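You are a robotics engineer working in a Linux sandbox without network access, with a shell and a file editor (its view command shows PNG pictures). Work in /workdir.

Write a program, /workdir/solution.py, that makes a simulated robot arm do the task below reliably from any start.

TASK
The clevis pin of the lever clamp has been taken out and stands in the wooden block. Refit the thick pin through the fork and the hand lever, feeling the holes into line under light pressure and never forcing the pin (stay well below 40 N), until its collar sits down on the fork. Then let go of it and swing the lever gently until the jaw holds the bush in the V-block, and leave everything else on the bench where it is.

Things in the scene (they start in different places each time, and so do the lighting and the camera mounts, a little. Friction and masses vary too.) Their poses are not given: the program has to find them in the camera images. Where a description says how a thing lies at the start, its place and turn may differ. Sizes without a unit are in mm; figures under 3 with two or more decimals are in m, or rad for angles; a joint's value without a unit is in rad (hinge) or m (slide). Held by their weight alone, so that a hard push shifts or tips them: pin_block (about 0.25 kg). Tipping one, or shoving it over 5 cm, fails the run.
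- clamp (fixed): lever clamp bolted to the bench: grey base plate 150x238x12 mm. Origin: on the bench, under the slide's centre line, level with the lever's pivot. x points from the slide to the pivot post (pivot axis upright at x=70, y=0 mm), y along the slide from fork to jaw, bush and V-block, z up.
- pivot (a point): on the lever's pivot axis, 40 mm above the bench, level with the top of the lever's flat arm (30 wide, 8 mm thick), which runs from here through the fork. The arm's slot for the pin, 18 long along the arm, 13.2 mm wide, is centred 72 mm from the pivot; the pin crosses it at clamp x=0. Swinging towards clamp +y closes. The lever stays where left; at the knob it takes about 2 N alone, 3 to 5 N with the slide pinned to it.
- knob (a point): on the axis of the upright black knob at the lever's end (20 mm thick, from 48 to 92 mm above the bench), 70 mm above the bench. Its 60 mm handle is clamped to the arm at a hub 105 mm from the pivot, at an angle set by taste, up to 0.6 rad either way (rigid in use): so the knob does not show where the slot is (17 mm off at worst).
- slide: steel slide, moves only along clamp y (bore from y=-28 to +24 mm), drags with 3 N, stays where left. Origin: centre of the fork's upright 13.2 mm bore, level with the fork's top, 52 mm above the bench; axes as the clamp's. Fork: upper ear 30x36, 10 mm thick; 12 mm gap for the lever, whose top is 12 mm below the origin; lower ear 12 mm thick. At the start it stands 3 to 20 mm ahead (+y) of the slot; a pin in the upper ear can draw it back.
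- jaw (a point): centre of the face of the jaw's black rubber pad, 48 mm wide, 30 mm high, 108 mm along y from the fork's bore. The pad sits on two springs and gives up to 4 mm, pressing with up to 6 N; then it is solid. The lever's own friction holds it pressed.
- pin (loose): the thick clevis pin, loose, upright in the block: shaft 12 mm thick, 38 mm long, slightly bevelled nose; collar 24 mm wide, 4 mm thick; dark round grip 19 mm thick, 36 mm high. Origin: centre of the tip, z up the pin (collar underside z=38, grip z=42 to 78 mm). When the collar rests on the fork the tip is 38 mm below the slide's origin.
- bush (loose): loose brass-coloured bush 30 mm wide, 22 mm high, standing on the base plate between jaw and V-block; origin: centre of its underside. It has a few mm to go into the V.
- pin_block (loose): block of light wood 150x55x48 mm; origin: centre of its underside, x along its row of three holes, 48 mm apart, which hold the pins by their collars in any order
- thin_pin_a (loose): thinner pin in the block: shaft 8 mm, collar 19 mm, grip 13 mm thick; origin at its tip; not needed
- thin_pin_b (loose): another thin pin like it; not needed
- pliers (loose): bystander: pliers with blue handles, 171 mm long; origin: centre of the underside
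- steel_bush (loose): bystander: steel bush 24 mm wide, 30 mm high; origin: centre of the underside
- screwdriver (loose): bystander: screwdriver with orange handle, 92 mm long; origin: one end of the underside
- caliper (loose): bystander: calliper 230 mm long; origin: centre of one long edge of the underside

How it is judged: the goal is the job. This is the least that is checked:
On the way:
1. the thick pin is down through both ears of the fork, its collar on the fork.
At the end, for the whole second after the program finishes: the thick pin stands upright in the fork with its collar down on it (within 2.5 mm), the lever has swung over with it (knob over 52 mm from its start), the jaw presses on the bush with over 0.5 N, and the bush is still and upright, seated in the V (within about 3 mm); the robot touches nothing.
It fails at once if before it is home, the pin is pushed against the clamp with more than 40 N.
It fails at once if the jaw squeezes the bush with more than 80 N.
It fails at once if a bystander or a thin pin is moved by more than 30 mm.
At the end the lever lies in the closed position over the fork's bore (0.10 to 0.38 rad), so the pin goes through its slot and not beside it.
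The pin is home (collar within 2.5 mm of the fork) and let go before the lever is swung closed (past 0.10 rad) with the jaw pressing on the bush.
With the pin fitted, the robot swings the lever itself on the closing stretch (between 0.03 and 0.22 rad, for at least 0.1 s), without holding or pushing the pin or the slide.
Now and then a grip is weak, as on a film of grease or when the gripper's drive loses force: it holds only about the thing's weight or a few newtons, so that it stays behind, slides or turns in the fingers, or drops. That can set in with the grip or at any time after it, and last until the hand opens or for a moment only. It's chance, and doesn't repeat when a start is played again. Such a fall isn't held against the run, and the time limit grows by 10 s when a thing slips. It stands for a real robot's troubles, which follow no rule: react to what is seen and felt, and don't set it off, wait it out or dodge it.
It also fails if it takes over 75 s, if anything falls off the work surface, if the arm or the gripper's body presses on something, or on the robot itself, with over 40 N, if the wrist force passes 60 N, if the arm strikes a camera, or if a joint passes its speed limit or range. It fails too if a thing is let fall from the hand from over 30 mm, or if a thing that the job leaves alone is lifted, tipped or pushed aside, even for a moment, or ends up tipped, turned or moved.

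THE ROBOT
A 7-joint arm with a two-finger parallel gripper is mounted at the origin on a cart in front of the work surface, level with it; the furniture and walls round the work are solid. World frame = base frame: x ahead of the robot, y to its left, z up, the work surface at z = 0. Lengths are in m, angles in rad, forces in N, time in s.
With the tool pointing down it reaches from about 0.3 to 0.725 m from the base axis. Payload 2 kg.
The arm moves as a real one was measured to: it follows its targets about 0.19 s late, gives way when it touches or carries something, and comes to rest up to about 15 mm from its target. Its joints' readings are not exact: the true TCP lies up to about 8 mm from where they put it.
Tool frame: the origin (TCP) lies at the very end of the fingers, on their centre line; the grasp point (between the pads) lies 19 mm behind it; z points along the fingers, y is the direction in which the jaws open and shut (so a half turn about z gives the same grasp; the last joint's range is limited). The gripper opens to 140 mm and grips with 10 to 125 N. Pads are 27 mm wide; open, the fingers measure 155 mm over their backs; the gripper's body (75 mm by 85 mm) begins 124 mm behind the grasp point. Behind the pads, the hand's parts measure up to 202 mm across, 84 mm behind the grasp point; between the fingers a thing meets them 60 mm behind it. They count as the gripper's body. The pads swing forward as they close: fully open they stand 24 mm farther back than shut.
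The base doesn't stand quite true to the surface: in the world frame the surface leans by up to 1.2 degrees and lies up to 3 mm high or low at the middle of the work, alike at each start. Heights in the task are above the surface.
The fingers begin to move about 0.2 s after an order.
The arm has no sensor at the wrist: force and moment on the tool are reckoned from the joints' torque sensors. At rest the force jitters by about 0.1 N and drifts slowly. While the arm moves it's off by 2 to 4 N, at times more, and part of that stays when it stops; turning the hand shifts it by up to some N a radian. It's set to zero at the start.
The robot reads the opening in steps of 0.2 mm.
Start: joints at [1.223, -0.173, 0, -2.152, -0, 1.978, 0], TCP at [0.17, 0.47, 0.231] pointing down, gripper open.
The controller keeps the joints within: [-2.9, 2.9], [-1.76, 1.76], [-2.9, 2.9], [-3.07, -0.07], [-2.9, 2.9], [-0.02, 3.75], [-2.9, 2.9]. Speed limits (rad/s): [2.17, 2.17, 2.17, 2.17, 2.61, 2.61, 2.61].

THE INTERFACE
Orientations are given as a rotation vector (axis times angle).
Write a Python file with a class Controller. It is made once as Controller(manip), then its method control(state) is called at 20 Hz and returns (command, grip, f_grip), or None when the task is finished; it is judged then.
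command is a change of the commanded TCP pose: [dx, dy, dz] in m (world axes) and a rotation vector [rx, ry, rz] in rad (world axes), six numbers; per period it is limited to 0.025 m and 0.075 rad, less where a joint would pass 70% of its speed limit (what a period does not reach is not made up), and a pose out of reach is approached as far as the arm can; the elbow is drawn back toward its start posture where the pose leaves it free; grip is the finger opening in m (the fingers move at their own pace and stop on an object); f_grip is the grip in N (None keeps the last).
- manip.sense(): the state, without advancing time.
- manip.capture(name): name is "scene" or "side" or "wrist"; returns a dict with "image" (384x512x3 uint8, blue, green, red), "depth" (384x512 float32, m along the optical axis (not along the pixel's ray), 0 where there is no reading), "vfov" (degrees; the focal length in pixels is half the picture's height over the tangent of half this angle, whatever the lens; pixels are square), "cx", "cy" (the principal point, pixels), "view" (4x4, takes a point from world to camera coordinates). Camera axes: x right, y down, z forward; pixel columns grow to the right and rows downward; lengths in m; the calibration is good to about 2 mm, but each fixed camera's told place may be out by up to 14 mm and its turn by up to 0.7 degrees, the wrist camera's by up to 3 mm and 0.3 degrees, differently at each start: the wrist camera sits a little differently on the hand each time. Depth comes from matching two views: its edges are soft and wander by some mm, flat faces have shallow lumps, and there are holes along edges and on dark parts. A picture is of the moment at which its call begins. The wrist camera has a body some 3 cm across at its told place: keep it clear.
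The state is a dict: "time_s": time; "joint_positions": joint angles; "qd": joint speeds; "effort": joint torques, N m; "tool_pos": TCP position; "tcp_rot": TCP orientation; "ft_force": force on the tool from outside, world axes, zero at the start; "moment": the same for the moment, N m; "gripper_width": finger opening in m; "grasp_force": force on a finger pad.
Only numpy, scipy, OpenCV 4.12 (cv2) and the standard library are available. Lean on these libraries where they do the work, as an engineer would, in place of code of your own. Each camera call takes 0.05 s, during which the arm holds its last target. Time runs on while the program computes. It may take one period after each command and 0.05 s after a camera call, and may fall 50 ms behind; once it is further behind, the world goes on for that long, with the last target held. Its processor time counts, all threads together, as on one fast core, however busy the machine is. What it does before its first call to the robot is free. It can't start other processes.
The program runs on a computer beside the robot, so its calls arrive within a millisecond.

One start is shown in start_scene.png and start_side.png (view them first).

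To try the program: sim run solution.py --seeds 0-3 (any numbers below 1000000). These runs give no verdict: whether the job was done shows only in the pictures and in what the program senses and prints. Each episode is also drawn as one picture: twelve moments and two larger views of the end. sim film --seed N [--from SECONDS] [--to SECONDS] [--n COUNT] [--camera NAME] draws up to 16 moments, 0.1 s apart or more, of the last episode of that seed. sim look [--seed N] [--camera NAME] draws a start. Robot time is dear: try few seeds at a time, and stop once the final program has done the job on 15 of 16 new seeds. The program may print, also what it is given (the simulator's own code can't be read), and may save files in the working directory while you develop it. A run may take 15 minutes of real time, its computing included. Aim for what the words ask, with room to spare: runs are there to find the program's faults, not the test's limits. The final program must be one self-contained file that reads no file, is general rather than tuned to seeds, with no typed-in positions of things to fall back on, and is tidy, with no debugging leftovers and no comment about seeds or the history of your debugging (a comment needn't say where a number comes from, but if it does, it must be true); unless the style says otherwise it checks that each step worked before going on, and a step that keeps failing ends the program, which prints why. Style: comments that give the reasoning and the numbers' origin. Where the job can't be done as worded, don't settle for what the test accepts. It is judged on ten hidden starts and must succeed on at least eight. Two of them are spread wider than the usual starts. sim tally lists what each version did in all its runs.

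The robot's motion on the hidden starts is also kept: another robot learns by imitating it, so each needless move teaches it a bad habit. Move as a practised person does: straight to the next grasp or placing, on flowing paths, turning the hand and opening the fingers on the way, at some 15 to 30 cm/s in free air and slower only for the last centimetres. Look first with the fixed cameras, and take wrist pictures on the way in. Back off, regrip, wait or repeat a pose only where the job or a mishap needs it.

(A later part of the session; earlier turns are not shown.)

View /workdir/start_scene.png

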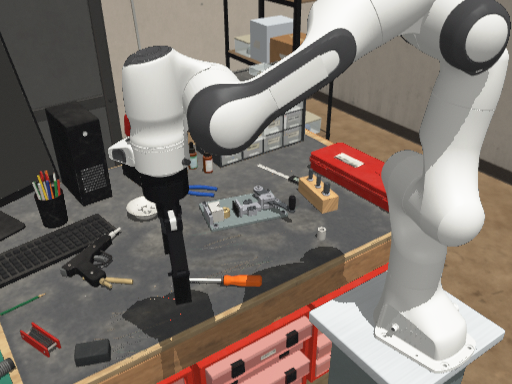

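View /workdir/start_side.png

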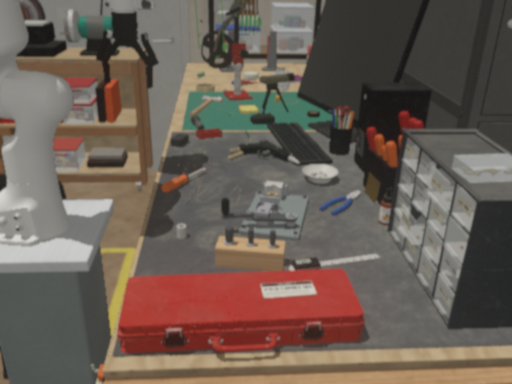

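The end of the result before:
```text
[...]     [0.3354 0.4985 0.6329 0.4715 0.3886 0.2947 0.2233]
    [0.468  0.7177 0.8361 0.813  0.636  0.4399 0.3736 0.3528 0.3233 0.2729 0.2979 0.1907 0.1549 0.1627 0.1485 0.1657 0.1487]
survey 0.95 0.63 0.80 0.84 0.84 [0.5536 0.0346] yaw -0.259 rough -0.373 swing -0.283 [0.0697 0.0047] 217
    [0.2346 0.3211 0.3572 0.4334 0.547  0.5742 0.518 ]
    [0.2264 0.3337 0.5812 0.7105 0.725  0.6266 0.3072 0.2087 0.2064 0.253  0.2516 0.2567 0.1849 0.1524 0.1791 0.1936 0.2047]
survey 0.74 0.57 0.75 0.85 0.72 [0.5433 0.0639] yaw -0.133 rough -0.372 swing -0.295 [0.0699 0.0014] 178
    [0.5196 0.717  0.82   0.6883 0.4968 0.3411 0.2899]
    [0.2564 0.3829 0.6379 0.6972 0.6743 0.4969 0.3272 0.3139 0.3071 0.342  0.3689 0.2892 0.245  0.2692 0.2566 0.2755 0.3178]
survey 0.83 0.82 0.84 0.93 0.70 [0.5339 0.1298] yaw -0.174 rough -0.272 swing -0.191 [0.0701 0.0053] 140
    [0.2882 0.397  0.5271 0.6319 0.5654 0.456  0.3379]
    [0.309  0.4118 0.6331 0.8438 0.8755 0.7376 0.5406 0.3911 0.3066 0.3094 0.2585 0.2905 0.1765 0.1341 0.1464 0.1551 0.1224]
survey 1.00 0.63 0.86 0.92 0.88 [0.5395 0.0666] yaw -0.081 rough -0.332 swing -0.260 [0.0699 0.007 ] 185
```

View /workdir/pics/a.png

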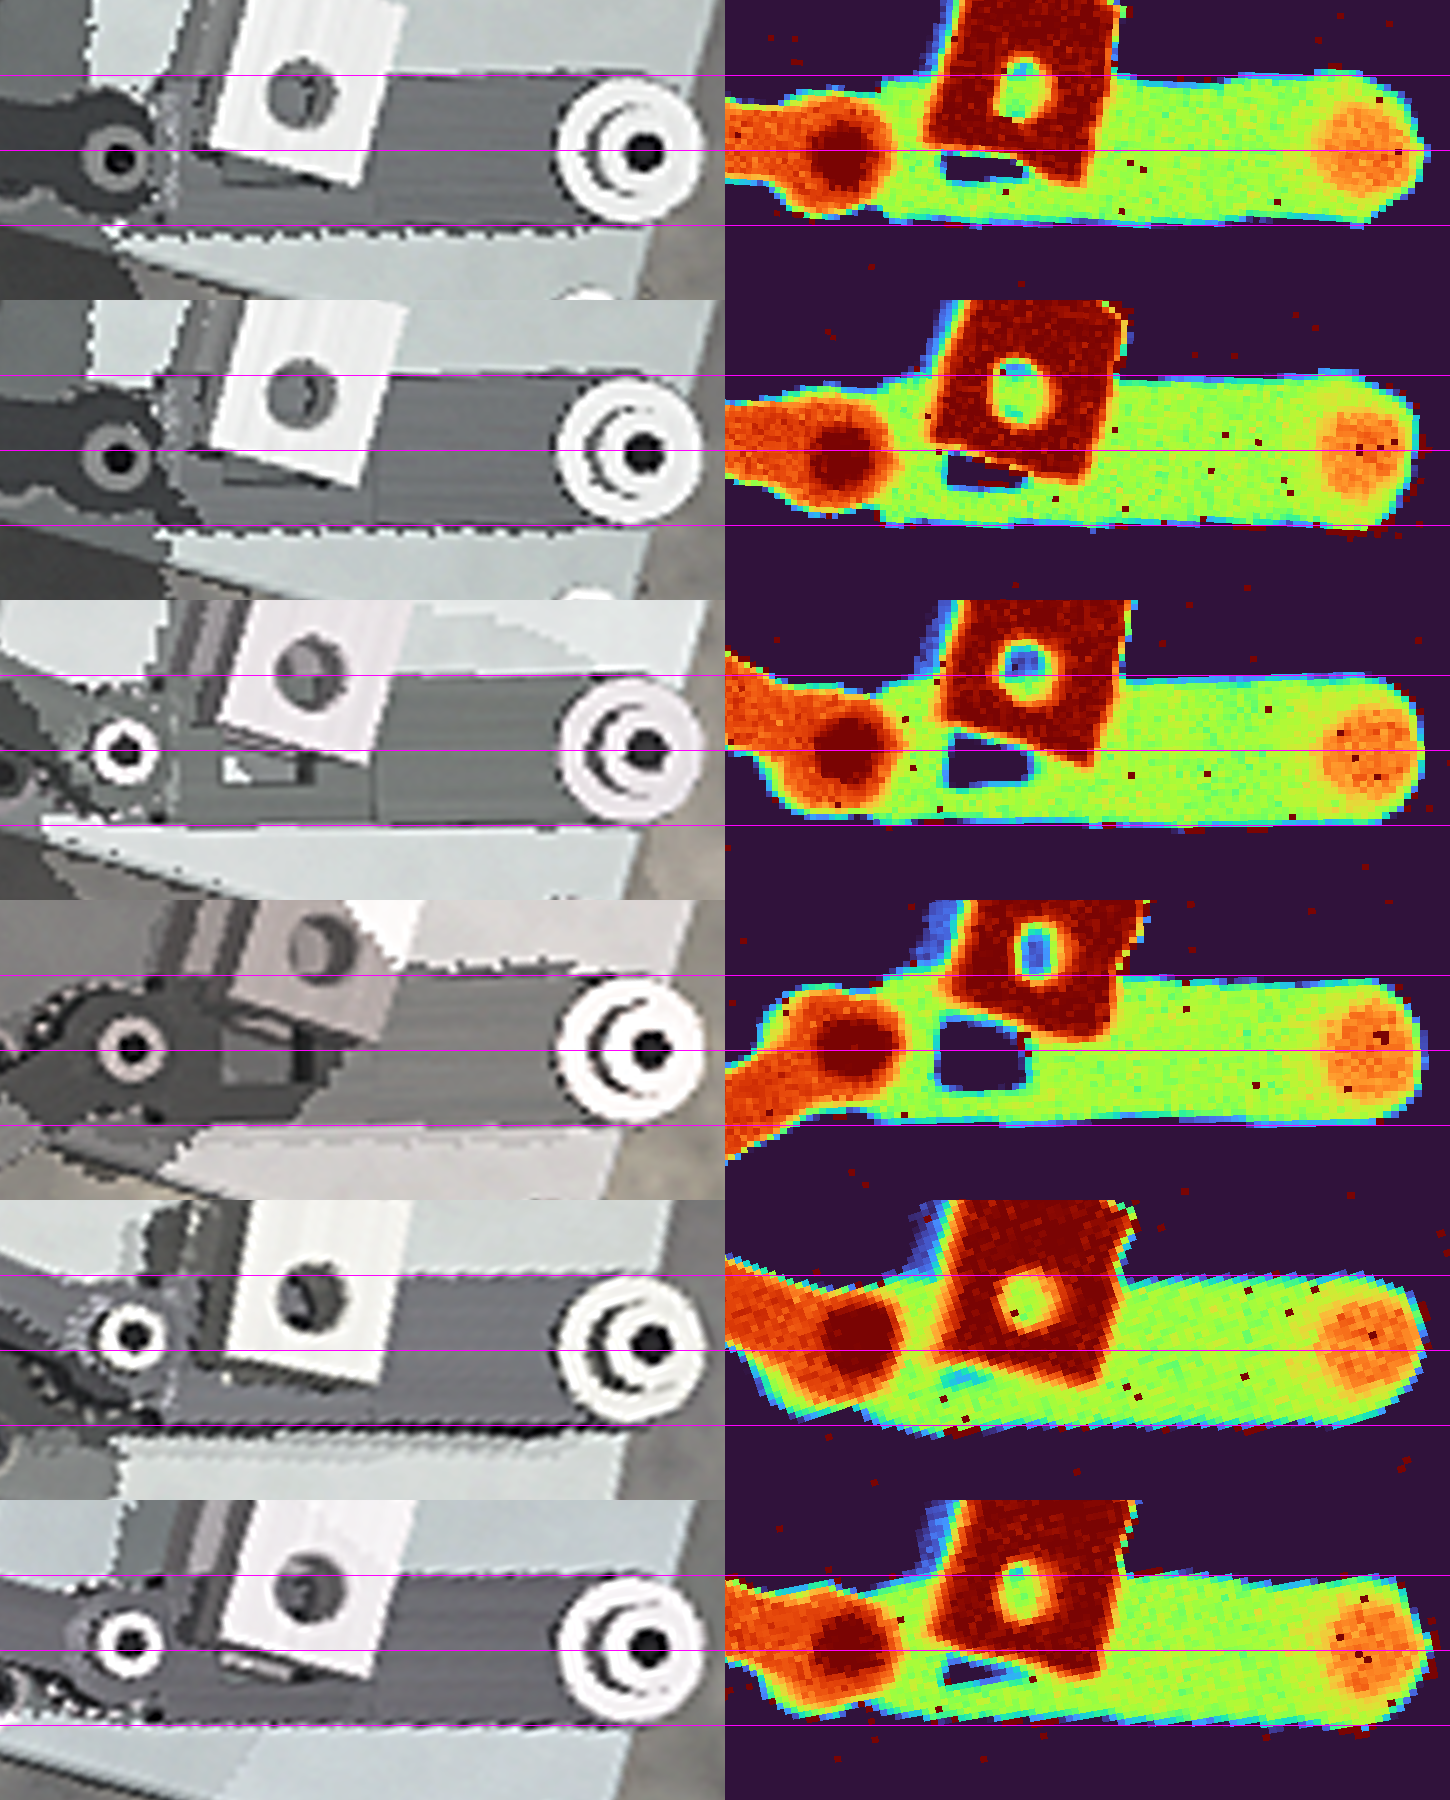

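```bash
cd /workdir && cat -n solution.py | sed -n 1,520p
```

```bash
cd /workdir && cat -n solution.py | sed -n 521,800p
```

```bash
cd /workdir && cat -n solution.py | sed -n 801,1300p; cat dev/rec.py dev/t13.py dev/ed.py dev/u.py dev/tr.py
```

```text
     1	"""Refit the clevis pin of the lever clamp, then swing the lever shut.
     2	
     3	The fixed cameras give the rough places of clamp and pin block. Wrist pictures taken on the way
     4	give the fork's bore, the lever's slot, the thick pin and, once gripped, its pose in the fingers.
     5	Bore and held pin are measured by the same camera, so the errors of its mount and of the joint
     6	readings cancel. The rest is done by feel, under a few newtons.
     7	
     8	Every step is a generator that yields once per control period. Units are m, rad, N and s.
     9	"Measured" sizes were read off rectified wrist pictures of the clamp; all other sizes of things
    10	are those of the task description.
    11	"""
    12	import time
    13	from collections import deque
    14	
    15	import cv2
    16	import numpy as np
    17	from scipy import fft
    18	from scipy.optimize import least_squares
    19	from scipy.spatial import KDTree
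    20	from scipy.spatial.transform import Rotation
    21	
    22	cv2.setNumThreads(1)  # all threads count against the clock, so more of them gain nothing
    23	
    24	MM = 1e-3
    25	
    26	PIVOT_X, HUB_RADIUS, HANDLE_LENGTH = 70 * MM, 105 * MM, 60 * MM
    27	FORK_TOP, BORE_RADIUS, LEVER_DEPTH, KNOB_TOP = 52 * MM, 6.6 * MM, 12 * MM, 92 * MM
    28	JAW_REACH, BUSH_RADIUS, BUSH_TOP = 108 * MM, 15 * MM, 34 * MM
    29	BLOCK_TOP, HOLE_PITCH = 48 * MM, 48 * MM
    30	SHAFT_LENGTH, GRIP_BASE, PIN_LENGTH, GRIP_RADIUS = 38 * MM, 42 * MM, 78 * MM, 9.5 * MM
    31	GRIP_MIDDLE = (GRIP_BASE + PIN_LENGTH) / 2
    32	THIN_GRIP_RADIUS = 6.5 * MM
    33	FOOT_CHAMFER, TOP_CHAMFER = 1.4 * MM, 2.5 * MM  # measured: the grip's outline is this much narrower at its ends
    34	# The pin as cylinders (radius, bottom, top): shaft, collar, grip.
    35	PIN_PARTS = [(6 * MM, 0, SHAFT_LENGTH), (12 * MM, SHAFT_LENGTH, GRIP_BASE), (GRIP_RADIUS, GRIP_BASE, PIN_LENGTH)]
    36	
    37	# Plans are rectangles (x0, x1, y0, y1, height) in mm, later ones lying over earlier ones; the
    38	# first is the bare bench round the thing. Measured, with like heights lumped together.
    39	CLAMP_PLAN = [(-68, 112, -67, 201, 0), (-53, 97, -52, 186, 12),                    # bench, plate
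    40	              (-15, 15, 10, 85, 30), (-27, 27, 38, 64, 30),                        # slide, guides
    41	              (-24, 24, 140, 180, 48), (-15, 15, -22, 12, 48),                     # V-block, fork
    42	              (57, 83, -13, 13, 48), (15, 57, -24, 0, 48)]                         # pivot, open lever
    43	BLOCK_PLAN = [(-90, 90, -42, 42, 0), (-75, 75, -27.5, 27.5, 48)]
    44	SLIDE_PLAN = [(-10, 10, 30, 91, 28), (-14, 14, -26, -14, 40), (-14, 14, -14, 30, 52),
    45	              (-24, 24, 91, 108, 44), (-24, 24, 108, 114, 12)]                     # from the bore
    46	
    47	WIDE_OPEN = 140 * MM  # keeps the fingers out of the wrist camera's way
    48	OPEN = 45 * MM        # 13 mm each side of pin or knob, yet clear of the next pin in the block
    49	PIN_GRIP, KNOB_GRIP = 60.0, 15.0
    50	# The pads give, so the 19 mm grip reads about 16 mm at 60 N; a 13 mm grip cannot reach this.
    51	LEAST_WIDTH = 13.5 * MM
    52	# Fingertips 5 mm above the collar: more than the camera's 3 mm error, and if the pin slides up
    53	# in a weak grip the collar soon meets them.
    54	GRASP_LEVEL = GRIP_BASE + 5 * MM
    55	CARRY_LEVEL = KNOB_TOP + 15 * MM  # of the pin's tip; the knob is the tallest thing on its way
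    56	LOOK_LEVEL = 0.16  # of the fingertips when searching or turning the hand: a held pin clears everything
    57	FEEL_FORCE, SEAT_FORCE = 6.0, 9.0  # above the 2 to 4 N error of the force reading, far below 40 N
    58	
    59	
    60	class Mishap(Exception):
    61	    """The pin is not where it should be; worth finding it and gripping it anew."""
    62	
    63	
    64	class Failure(Exception):
    65	    """The job cannot go on."""
    66	
    67	
    68	# ---------------------------------------------------------------------------------- geometry
    69	
    70	def norm(v):
    71	    return np.linalg.norm(v, axis=-1)
    72	
    73	
    74	def unit(v):
    75	    return v / norm(v)[..., None]
    76	
    77	
    78	def turn2(angle):
    79	    c, s = np.cos(angle), np.sin(angle)
    80	    return np.array([[c, -s], [s, c]])
    81	
    82	
    83	def bearing(v):
    84	    return np.arctan2(v[1], v[0])
    85	
    86	
    87	def wrap(angle):
    88	    return (angle + np.pi) % (2 * np.pi) - np.pi
    89	
    90	
    91	def frame(origin, z, x_hint):
    92	    """The pose at origin with this z axis, and its x axis as near x_hint as can be."""
    93	    y = unit(np.cross(z, x_hint))
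    94	    return np.vstack([np.c_[np.cross(y, z), y, z, origin], [0, 0, 0, 1]])
    95	
    96	
    97	def heading(yaw):
    98	    return np.array([np.cos(yaw), np.sin(yaw), 0.0])
    99	
   100	
   101	def to_world(pose, points):
   102	    return points @ pose[:3, :3].T + pose[:3, 3]
   103	
   104	
   105	def to_local(pose, points):
   106	    return (points - pose[:3, 3]) @ pose[:3, :3]
   107	
   108	
   109	def gap(a, b):
   110	    """The shift and rotation vector (world axes) that take pose b to pose a."""
   111	    return np.r_[a[:3, 3] - b[:3, 3], Rotation.from_matrix(a[:3, :3] @ b[:3, :3].T).as_rotvec()]
   112	
   113	
   114	def shifted(pose, by):
   115	    """The pose moved by a shift, or by a shift and a rotation vector."""
   116	    out = pose.copy()
   117	    out[:3, 3] += by[:3]
   118	    if len(by) == 6:
   119	        out[:3, :3] = Rotation.from_rotvec(by[3:]).as_matrix() @ pose[:3, :3]
   120	    return out
   121	
   122	
   123	def capped(v, length, angle):
   124	    return np.r_[v[:3] / max(1, norm(v[:3]) / length), v[3:] / max(1, norm(v[3:]) / angle)]
   125	
   126	
   127	# ------------------------------------------------------------------------------------ vision
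   128	
   129	class Picture:
   130	    """A camera picture as world points, with each point's place on the bench and height above it."""
   131	
   132	    def __init__(self, shot, hand=None):
   133	        self.image, depth, self.hand = shot["image"], shot["depth"], hand
   134	        self.camera = np.linalg.inv(shot["view"])
   135	        self.eye = self.camera[:3, 3]
   136	        rows, cols = depth.shape
   137	        self.focal = rows / 2 / np.tan(np.radians(shot["vfov"]) / 2)
   138	        self.centre = np.array([shot["cx"], shot["cy"]])
   139	        u = np.float32((np.arange(cols) - shot["cx"]) / self.focal)
   140	        v = np.float32((np.arange(rows) - shot["cy"]) / self.focal)
   141	        local = cv2.merge([u * depth, v[:, None] * depth, depth])
   142	        self.points = cv2.transform(local, self.camera[:3])
   143	        self.valid = depth > 0
   144	        # Depth edges are about 2 pixels soft, so tests of visibility use the nearest depth around.
   145	        self.nearest = cv2.erode(np.where(self.valid, depth, np.float32(99)), np.ones((5, 5)))
   146	        self.nearest[self.nearest == 99] = 0
   147	        if hand is not None:
   148	            self.in_hand = cv2.transform(local, (np.linalg.inv(hand) @ self.camera)[:3])
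   149	            fingers = cv2.inRange(self.in_hand, (-0.04, -0.11, -0.2), (0.04, 0.11, 0.002))
   150	            self.valid &= cv2.dilate(fingers, np.ones((7, 7))) == 0
   151	        # In log brightness an edge is as strong in shadow as in light.
   152	        self.shade = np.log(np.float32(cv2.cvtColor(self.image, cv2.COLOR_BGR2GRAY)) + 20)
   153	        self.fit_bench()
   154	
   155	    def fit_bench(self):
   156	        """RANSAC for the bench plane: per picture, as its lean differs with the camera's errors."""
   157	        p = self.points[::7, ::7][self.valid[::7, ::7]].astype(float)
   158	        p = p[(abs(p[:, 2]) < 0.05) & (norm(p[:, :2]) < 0.9)]
   159	        if len(p) < 50:
   160	            raise Failure("the bench is not in the picture")
   161	        a = np.c_[p[:, :2], np.ones(len(p))]
   162	        trios = np.random.default_rng(0).integers(len(p), size=(60, 3))
   163	        planes = (np.linalg.pinv(a[trios]) @ p[trios, 2, None])[..., 0]
   164	        band = max(1.5 * MM, 0.005 * self.eye[2])  # depth noise grows with range
   165	        near = max(abs(planes @ a.T - p[:, 2]) < band, key=np.count_nonzero)
   166	        for _ in range(3):
   167	            self.plane = np.linalg.lstsq(a[near], p[near, 2], rcond=None)[0]
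   168	            near = abs(a @ self.plane - p[:, 2]) < band
   169	        self.plane[2] -= 1 * MM  # measured: plate, lever and fork all read 1 mm low otherwise
   170	        self.up = unit(np.r_[-self.plane[:2], 1.0])
   171	        to_height = np.r_[self.up, -self.plane[2] * self.up[2]]
   172	        self.height = cv2.transform(self.points, to_height[None])
   173	        self.foot = cv2.transform(self.points, np.eye(4)[:2] - np.outer(self.up[:2], to_height))
   174	
   175	    def above(self, xy, height):
   176	        """The point at a height above the bench place xy."""
   177	        return np.r_[xy, self.plane @ np.r_[xy, 1]] + height * self.up
   178	
   179	    def standing(self, xy, height=0.0, yaw=0.0):
   180	        return frame(self.above(xy, height), self.up, heading(yaw))
   181	
   182	    def height_of(self, point):
   183	        return (point - self.above(point[:2], 0)) @ self.up
   184	
   185	    def foot_of(self, point):
   186	        return (point - self.height_of(point) * self.up)[:2]
   187	
   188	    def pixels(self, points):
   189	        p = to_local(self.camera, points)
   190	        return np.float32(p[..., :2] / p[..., 2:] * self.focal + self.centre)
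   191	
   192	    def clearance(self, points):
   193	        """How far the camera sees past each point; negative where it is hidden or out of view."""
   194	        u, v = np.rint(self.pixels(points)).astype(int).T
   195	        rows, cols = self.nearest.shape
   196	        inside = (u >= 0) & (u < cols) & (v >= 0) & (v < rows)
   197	        seen = self.nearest[v.clip(0, rows - 1), u.clip(0, cols - 1)]
   198	        return np.where(inside, seen - to_local(self.camera, points)[:, 2], -1)
   199	
   200	    def raised(self, height, stride=3):
   201	        """A thinned cloud of what stands above this height."""
   202	        return self.points[::stride, ::stride][(self.valid & (self.height > height))[::stride, ::stride]]
   203	
   204	    def around(self, xy, reach):
   205	        near = (cv2.inRange(self.foot, tuple(xy - reach), tuple(xy + reach)) > 0) & self.valid
   206	        return self.foot[near], self.height[near]
   207	
   208	    def metal(self):
   209	        """Grey and not much darker than the bench: rules out black and coloured clutter."""
   210	        bench = self.valid[::7, ::7] & (abs(self.height[::7, ::7]) < 4 * MM)
   211	        grey = cv2.cvtColor(self.image, cv2.COLOR_BGR2HSV)[..., 1] < 80
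   212	        return grey & (self.shade > np.median(self.shade[::7, ::7][bench]) - 0.5)
   213	
   214	    def wood(self):
   215	        """Pale orange to yellow."""
   216	        return cv2.inRange(cv2.cvtColor(self.image, cv2.COLOR_BGR2HSV), (6, 30, 50), (32, 185, 255)) > 0
   217	
   218	
   219	def plan_heights(plan, xy):
   220	    x, y = np.moveaxis(xy, -1, 0) / MM
   221	    top = np.full(x.shape, np.nan)
   222	    for x0, x1, y0, y1, z in plan:
   223	        top[(x >= x0) & (x < x1) & (y >= y0) & (y < y1)] = z * MM
   224	    return top
   225	
   226	
   227	def plan_misfit(plan, xy, height):
   228	    """Mean height error under the plan, capped at 12 mm; a pose with few points scores middling."""
   229	    off = abs(plan_heights(plan, xy) - height)
   230	    return np.r_[np.minimum(off[np.isfinite(off)], 12 * MM), np.full(20, 6 * MM)].mean()
   231	
   232	
   233	def vote_maps(pic, looks_right, levels, low, shape, cell):
   234	    """For each level, a top view of the evidence for and against a surface at that level."""
   235	    keep = pic.valid & (abs(pic.height - 0.045) < 0.065)
   236	    keep &= cv2.inRange(pic.foot, tuple(low), tuple(low + (shape - 0.01) * cell)) > 0
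   237	    index = ((pic.foot[keep] - low) / cell).astype(int) @ [shape[1], 1]
   238	    count = np.bincount(index, minlength=shape.prod())
   239	    height, looks = (np.bincount(index, v[keep], shape.prod()) / count.clip(1) for v in (pic.height, looks_right(pic)))
   240	    fits = [np.exp(-((height - z) / (7 * MM + 0.3 * z)) ** 2) * (looks if z else 1) for z in levels]
   241	    # Tall parts count for more: from afar the 12 mm plate is hardly told from the bench.
   242	    votes = [(2 * fit - 1) * (1 + z / (12 * MM)) for fit, z in zip(fits, levels)]
   243	    return np.float32(votes * (count > 0)).reshape(-1, *shape)
   244	
   245	
   246	def place_plan(plan, looks_right, pictures, centre, reach, yaws, cell):
   247	    """Find a plan within reach of centre by correlation. Generator; returns (score, origin, yaw)."""
   248	    x0, x1, y0, y1, _ = np.array(plan[0]) * MM
   249	    middle = np.array([x0 + x1, y0 + y1]) / 2
   250	    half = int(np.hypot(x1 - x0, y1 - y0) / 2 / cell)
   251	    shifts = np.ceil(2 * np.broadcast_to(reach, 2) / cell).astype(int)
   252	    shape = np.array([fft.next_fast_len(n + 2 * half, real=True) for n in shifts])
   253	    low = centre + turn2(np.mean(yaws)) @ middle - reach - half * cell
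   254	    levels = sorted({z * MM for *_, z in plan})
   255	    votes = fft.rfft2(np.mean([vote_maps(pic, looks_right, levels, low, shape, cell) for pic in pictures], 0))
   256	    axis = np.arange(-half, half + 1) * cell
   257	    grid = np.stack(np.meshgrid(axis, axis, indexing="ij"), -1)
   258	    found = []
   259	    for yaw in yaws:
   260	        yield
   261	        model = plan_heights(plan, grid @ turn2(yaw) + middle)
   262	        masks = np.float32([model == z for z in levels])
   263	        score = fft.irfft2((votes * fft.rfft2(masks, shape).conj()).sum(0), shape)[:shifts[0], :shifts[1]]
   264	        where = np.array(np.unravel_index(score.argmax(), score.shape))
   265	        found.append([score.max() / masks.sum(), *(low + (where + half + 0.5) * cell - turn2(yaw) @ middle), yaw])
   266	    # The weighted mean over the best yaw and its neighbours is finer than the steps.
   267	    best = np.argmax(found, 0)[0]
   268	    peak = np.array(found[max(best - 1, 0):best + 2])
   269	    _, x, y, yaw = np.average(peak, 0, (peak[:, 0] - 0.9 * found[best][0]).clip(1e-9))
   270	    return found[best][0], np.array([x, y]), yaw
   271	
   272	
   273	# An outline is rows of (x, y, z, nx, ny): a point on an edge and the direction of its bright side.
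   274	
   275	def arc(radius, z, bright_inside=False, middle=0.0, sweep=2 * np.pi, count=32):
   276	    angles = middle + ((np.arange(count) + 0.5) / count - 0.5) * sweep
   277	    out = np.c_[np.cos(angles), np.sin(angles)]
   278	    return np.c_[radius * out, np.full(count, z), -out if bright_inside else out]
   279	
   280	
   281	def line(a_mm, b_mm, bright_side, count=12):
   282	    return np.c_[np.linspace(a_mm, b_mm, count) * MM, np.tile(bright_side, (count, 1))]
   283	
   284	
   285	# Measured. The fork's outline is about its bore; the two screws are dark sockets in bright discs.
   286	FORK_OUTLINE = np.vstack([arc(BORE_RADIUS, 0), line([-15, -12, 0], [-15, 20, 0], [1, 0]),
   287	                          line([15, -12, 0], [15, 20, 0], [-1, 0]), line([-13, -14, 0], [13, -14, 0], [0, 1])])
   288	PIVOT_OUTLINE = np.vstack([arc(3.5 * MM, 46 * MM), arc(14 * MM, 42 * MM, True)])
   289	LEVER_OUTLINE = np.vstack([np.vstack([arc(2.6 * MM, 55 * MM, count=16), arc(6.5 * MM, 55 * MM, True, count=24)]) - [HUB_RADIUS, 0, 0, 0, 0],
   290	                           line([-50, -15, 40], [-18, -15, 40], [0, -1]), line([-48, 15, 40], [-18, 15, 40], [0, 1])])
   291	PLATE_OUTLINE = np.vstack([line([-53, 0, 12], [-53, 180, 12], [1, 0], 20), line([97, -45, 12], [97, 180, 12], [-1, 0], 20),
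   292	                           line([-45, -52, 12], [90, -52, 12], [0, 1]), line([40, 186, 12], [90, 186, 12], [0, -1], 6)])
   293	BUSH_OUTLINE = np.vstack([arc(7.5 * MM, BUSH_TOP), arc(BUSH_RADIUS, BUSH_TOP, True)])
   294	# The held grip, seen between the black pads from the hand's -x side: its foot on the bright
   295	# collar, the far rim of its top, and the lines where it sinks into the pads.
   296	HELD_OUTLINE = np.vstack([arc(GRIP_RADIUS - FOOT_CHAMFER, GRIP_BASE, False, np.pi, 1.8, 24),
   297	                          arc(GRIP_RADIUS - TOP_CHAMFER, PIN_LENGTH, False, 0, 1.4, 10),
   298	                          line([-5, -8.2, 54], [-5, -8.2, 76], [0, 1]), line([-5, 8.2, 54], [-5, 8.2, 76], [0, -1])])
   299	
   300	
   301	def grip_outline(pic, pin, radius=GRIP_RADIUS):
   302	    """Silhouette of a standing pin's dark grip, as this picture's camera sees it."""
   303	    near = bearing(to_local(pin, pic.eye))
   304	    sides = [heading(near + turn)[:2] for turn in (np.pi / 2, -np.pi / 2)]
   305	    return np.vstack([arc(radius - FOOT_CHAMFER, GRIP_BASE, False, near, 2.4, 16),
   306	                      arc(radius - TOP_CHAMFER, PIN_LENGTH, False, near + np.pi, 1.8, 12),
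   307	                      *(line([*s * radius / MM, 48], [*s * radius / MM, 72], s) for s in sides)])
   308	
   309	
   310	def fit_outline(pic, outline, pose, reach=4 * MM, overhang=25 * MM):
   311	    """Slide an outline in its pose's xy plane onto the picture's edges; returns (pose, score).
   312	
   313	    Colour edges are sharp where depth edges are soft, and some 60 points average well below a
   314	    pixel. Points with something more than `overhang` in front of them are left out.
   315	    """
   316	    step = 0.2 * MM
   317	    seen = pic.clearance(to_world(pose, outline[:, :3])) > -overhang
   318	    if seen.mean() < 0.3:
   319	        return pose, 0.0
   320	    spot, normal = outline[seen, :3], np.c_[outline[seen, 3:], np.zeros(seen.sum())]
   321	    pixel = norm(to_world(pose, spot[0]) - pic.eye) / pic.focal
   322	    span, n = max(1, round(0.8 * pixel / step)), int(1.42 * reach / step) + 1
   323	    across = np.arange(-n - span, n + span + 1)[:, None] * step
   324	    uv = pic.pixels(to_world(pose, spot[:, None] + across * normal[:, None]))
   325	    shade = cv2.remap(pic.shade, uv, None, cv2.INTER_LINEAR, borderMode=cv2.BORDER_REPLICATE)
   326	    rise = (shade[:, 2 * span:] - shade[:, :-2 * span]).clip(0)
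   327	    rise /= rise.max(1, keepdims=True).clip(0.1) ** 0.75  # so one hard shadow cannot outvote the rest
   328	    axis = np.arange(-reach, reach + step / 2, step)
   329	    shifts = np.stack(np.meshgrid(axis, axis, [0]), -1).reshape(-1, 3)
   330	    score = np.take_along_axis(rise, np.rint(normal @ shifts.T / step).astype(int) + n, 1).mean(0)
   331	    peak = (score - 0.9 * score.max()).clip(1e-9) * (norm(shifts - shifts[score.argmax()]) < 1.2 * MM)
   332	    return shifted(pose, pose[:3, :3] @ np.average(shifts, 0, peak)), float(score.max())
   333	
   334	
   335	GOOD_OUTLINE = 0.3  # true outlines score from about 0.45 in shadow to 0.9 in light
   336	
   337	
   338	def pin_distance(pin, points):
   339	    """Signed distance of points from the surface of a pin at this pose."""
   340	    p = to_local(pin, points)
   341	    r = np.hypot(p[:, 0], p[:, 1])
   342	    parts = []
   343	    for radius, bottom, top in PIN_PARTS:
   344	        a, b = r - radius, abs(p[:, 2] - (top + bottom) / 2) - (top - bottom) / 2
   345	        parts.append(np.hypot(a.clip(0), b.clip(0)) + np.minimum(np.maximum(a, b), 0))
   346	    return np.min(parts, 0)
   347	
   348	
   349	def fit_pin(points, pin, tilt_axes):
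   350	    """Fit the pin to depth points, tilting only about the given own axes (0: x, 1: y).
   351	
   352	    Returns (pose, number of points on its surface).
   353	    """
   354	    def placed(x):
   355	        turn = np.zeros(3)
   356	        turn[tilt_axes] = x[3:] * 0.03  # a unit of tilt moves the ends about as far as a unit of shift
   357	        out = shifted(pin, np.r_[x[:3] * MM, pin[:3, :3] @ turn])
   358	        return shifted(out, GRIP_MIDDLE * (pin[:3, 2] - out[:3, 2]))
   359	
   360	    if len(points) < 30:
   361	        return pin, 0
   362	    x, some = np.zeros(3 + len(tilt_axes)), points[::1 + len(points) // 500]
   363	    for tolerance in (2.0, 0.5):  # mm: first a wide catch, then deaf to soft edges and neighbours
   364	        x = least_squares(lambda x: pin_distance(placed(x), some) / MM, x, loss="cauchy", f_scale=tolerance,
   365	                          xtol=1e-2, ftol=1e-3, max_nfev=12).x
   366	    return placed(x), int(np.sum(abs(pin_distance(placed(x), points)) < 1.2 * MM))
   367	
   368	
   369	def grip_pixels(pic, pin):
   370	    """About how many pixels the grip's round top covers: the yardstick for fit_pin's count."""
   371	    return np.pi * (GRIP_RADIUS * pic.focal / norm(to_world(pin, np.array([0, 0, PIN_LENGTH])) - pic.eye)) ** 2
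   372	
   373	
   374	def see_standing_pin(pic, pin):
   375	    """Refine the pose of a pin standing within some 10 mm of this place; None if it is not there."""
   376	    xy = pic.foot_of(to_world(pin, np.array([0, 0, GRIP_MIDDLE])))
   377	    near = cv2.inRange(pic.foot, tuple(xy - 20 * MM), tuple(xy + 20 * MM)) > 0
   378	    near &= (pic.height > pic.height_of(pin[:3, 3]) + GRIP_BASE + 3 * MM) & (pic.height < 0.135)
   379	    near &= pic.valid | (abs(pic.in_hand[..., 1]) < 14 * MM)  # it may stand between the open fingers
   380	    if near.sum() < 0.6 * grip_pixels(pic, pin):
   381	        return None
   382	    top = np.percentile(pic.height[near], 85)
   383	    guess = pic.standing(np.median(pic.foot[near & (pic.height > top - 3 * MM)], 0), top - PIN_LENGTH)
   384	    pin, count = fit_pin(pic.points[near], guess, [])
   385	    if count < 0.8 * grip_pixels(pic, pin):
   386	        return None
   387	    sharper, score = fit_outline(pic, grip_outline(pic, pin), pin, 2 * MM)
   388	    return sharper if score > GOOD_OUTLINE else pin
   389	
   390	
   391	def collar_gap(pic, pin):
   392	    return pic.height_of(pin[:3, 3]) + SHAFT_LENGTH - FORK_TOP
   393	
   394	
   395	def see_lying_pin(pic, earlier):
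   396	    """Find a fallen pin among the things that earlier pictures saw through. Generator."""
   397	    raised = pic.valid & (pic.height > 5 * MM) & (pic.height < 0.11)
   398	    new = np.zeros(raised.shape, np.uint8)
   399	    new[raised] = np.any([old.clearance(pic.points[raised]) > 5 * MM for old in earlier], 0)
   400	    count, labels, stats, _ = cv2.connectedComponentsWithStats(cv2.morphologyEx(new, cv2.MORPH_OPEN, np.ones((3, 3))))
   401	    best, most = None, 0
   402	    for label in sorted(range(1, count), key=lambda k: -stats[k, cv2.CC_STAT_AREA])[:4]:
   403	        points = pic.points[labels == label].astype(float)
   404	        middle = points.mean(0)
   405	        along = np.linalg.svd(points - middle, full_matrices=False)[2][0]
   406	        points = pic.points[raised & (norm(pic.points - np.float32(middle)) < 0.06)]
   407	        # Either end may be the tip, and the blob may be the whole pin or mainly its thick grip.
   408	        for axis in (along, -along):
   409	            for level in (44 * MM, GRIP_MIDDLE):
   410	                yield
   411	                pin = frame(middle - level * axis - 6 * MM * pic.up, axis, pic.up)
   412	                for catch in (8 * MM, 3 * MM):
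   413	                    pin, on_surface = fit_pin(points[pin_distance(pin, points) < catch], pin, [0, 1])
   414	                print("lying", stats[label, 4], on_surface, grip_pixels(pic, pin), pin[:3, 3], pin[:3, 2])  #DBG
   415	                # Side on, the pin covers four times the area of its top; ask for half of that.
   416	                if on_surface > max(most, 2 * grip_pixels(pic, pin)):
   417	                    best, most = pin, on_surface
   418	    return best
   419	
   420	
   421	def between_pads(hand, pin):
   422	    """A pin's pose in the hand frame, squared up to the pads as they close."""
   423	    axis = unit(pin[:3, 2] @ hand[:3, :3] * [1, 0, 1])
   424	    middle = to_local(hand, to_world(pin, np.array([0, 0, GRIP_MIDDLE])))
   425	    return frame(middle - GRIP_MIDDLE * axis, axis, np.cross([0, -1, 0], axis))
   426	
   427	
   428	def see_held_pin(pic, held):
   429	    """The pin's pose in the hand frame, starting from the last known one; None if it is gone.
   430	
   431	    Between flat pads it can only slide, and tilt about the jaw axis.
   432	    """
   433	    y = held[1, 3]
   434	    strip = pic.in_hand[cv2.inRange(pic.in_hand, (-0.05, y - 6 * MM, -0.06), (0.05, y + 6 * MM, 0.04)) > 0]
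   435	    enough = 0.6 * grip_pixels(pic, pic.hand @ held)
   436	    fit, count = fit_pin(strip[(strip[:, 2] < 8 * MM) | (pin_distance(held, strip) < 3 * MM)], held, [1])
   437	    if count < enough:  # it has gone far: try again from lower down, and swung either way
   438	        starts = [shifted(held, np.array([-45 * MM * turn, 0, slide, 0, -turn, 0]))
   439	                  for slide, turn in ((15 * MM, 0), (25 * MM, 0), (5 * MM, 0.5), (5 * MM, -0.5))]
   440	        fit, count = max((fit_pin(strip, start, [1]) for start in starts), key=lambda result: result[1])
   441	        if count < enough:
   442	            return None
   443	    # Depth gives the tilt to about 0.04 rad only, so a small change is believed only if the
   444	    # sharp colour edges agree.
   445	    tilt = gap(held, fit)[3:]
   446	    untilted = shifted(fit, np.r_[GRIP_MIDDLE * (fit[:3, 2] - held[:3, 2]), tilt])
   447	    if lean(fit) > 0.25:  # the outline holds for a pin along the fingers
   448	        return fit
   449	    sharper, score = fit_outline(pic, HELD_OUTLINE, pic.hand @ (untilted if norm(tilt) < 0.1 else fit), 2 * MM, overhang=0.1)
   450	    if 0.04 < norm(tilt) < 0.1:
   451	        tilted, tilted_score = fit_outline(pic, HELD_OUTLINE, pic.hand @ fit, 2 * MM, overhang=0.1)
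   452	        if tilted_score > score + 0.03:
   453	            sharper, score = tilted, tilted_score
   454	    return np.linalg.inv(pic.hand) @ sharper if score > GOOD_OUTLINE else fit
   455	
   456	
   457	def lean(held):
   458	    """Angle between a held pin and the fingers."""
   459	    return np.arccos(np.clip(-held[2, 2], -1, 1))
   460	
   461	
   462	def jaw_centre(pic, width):
   463	    """Where the camera sees the middle of the open fingers along tool y: its mount's error."""
   464	    reach = width / 2 + 15 * MM
   465	    y = pic.in_hand[..., 1][cv2.inRange(pic.in_hand, (-0.02, -reach, -0.04), (0.02, reach, 0.002)) > 0]
   466	    y = y[abs(y) > width / 2 - 6 * MM]
   467	    return (np.median(y[y > 0]) + np.median(y[y < 0])) / 2 if y.size and y.min() < 0 < y.max() else 0.0
   468	
   469	
   470	class Clamp:
   471	    """What is known of the clamp: the slide's pose, and other places as xy in that frame."""
   472	
   473	    def __init__(self, slide, pivot, swing, knob):
   474	        self.slide, self.pivot, self.swing, self.knob = slide, pivot, swing, knob
   475	
   476	    @property
   477	    def up(self):
   478	        return self.slide[:3, 2]
   479	
   480	    @property
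   481	    def slot(self):
   482	        """Where the lever's slot crosses the slide's line."""
   483	        return np.array([0, self.pivot[1] + PIVOT_X * np.tan(self.swing)])
   484	
   485	    def point(self, xy, z=0.0):
   486	        return to_world(self.slide, np.r_[xy, z])
   487	
   488	    def knob_swing(self, point):
   489	        """The lever's angle when the knob is at this point (closing is clockwise from above)."""
   490	        return self.swing - wrap(bearing(to_local(self.slide, point)[:2] - self.pivot) - bearing(self.knob - self.pivot))
   491	
   492	    def move_slide(self, y):
   493	        self.slide = shifted(self.slide, y * self.slide[:3, 1])
   494	        self.pivot, self.knob = self.pivot - [0, y], self.knob - [0, y]
   495	
   496	    def see_lever(self, pic):
   497	        """Update the lever from the knob's top, which runs on a circle round the pivot."""
   498	        pivot = pic.foot_of(self.point(self.pivot))
   499	        foot, height = pic.around(pic.foot_of(self.point(self.knob)), 60 * MM)
   500	        top = foot[(abs(height - KNOB_TOP) < 5 * MM) & (abs(norm(foot - pivot) - norm(self.knob - self.pivot)) < 14 * MM)]
   501	        if len(top) > 25:
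   502	            knob = pic.above(np.median(top, 0), FORK_TOP)
   503	            self.swing, self.knob = self.knob_swing(knob), to_local(self.slide, knob)[:2]
   504	
   505	    def looks_closed(self, pic):
   506	        """False if the pin is seen to be up, or the bush to be clear of the jaw or off the V's centre line."""
   507	        pin = see_standing_pin(pic, frame(self.point(self.slot, -SHAFT_LENGTH), self.up, heading(0)))
   508	        if pin is None:  # hidden by the fingers
   509	            return True
   510	        touching = pin[:3, 3] + (JAW_REACH + BUSH_RADIUS) * self.slide[:3, 1]
   511	        bush, score = fit_outline(pic, BUSH_OUTLINE, pic.standing(pic.foot_of(touching)), 7 * MM)
   512	        aside, play, _ = (bush[:3, 3] - touching) @ self.slide[:3, :3]
   513	        print("bush %.2f aside %.1f play %.1f swing %.3f collar %.1f" % (score, aside / MM, play / MM, self.swing, collar_gap(pic, pin) / MM))  #DBG
   514	        return collar_gap(pic, pin) < 2 * MM and (score < 0.5 or (abs(aside) < 6 * MM and play < -1 * MM))
   515	
   516	
   517	def fit_turned(pic, outline, xy, yaws, reach):
   518	    """fit_outline for the best of several yaws. Generator; returns (pose, score)."""
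   519	    fits = []
   520	    for yaw in yaws:
```

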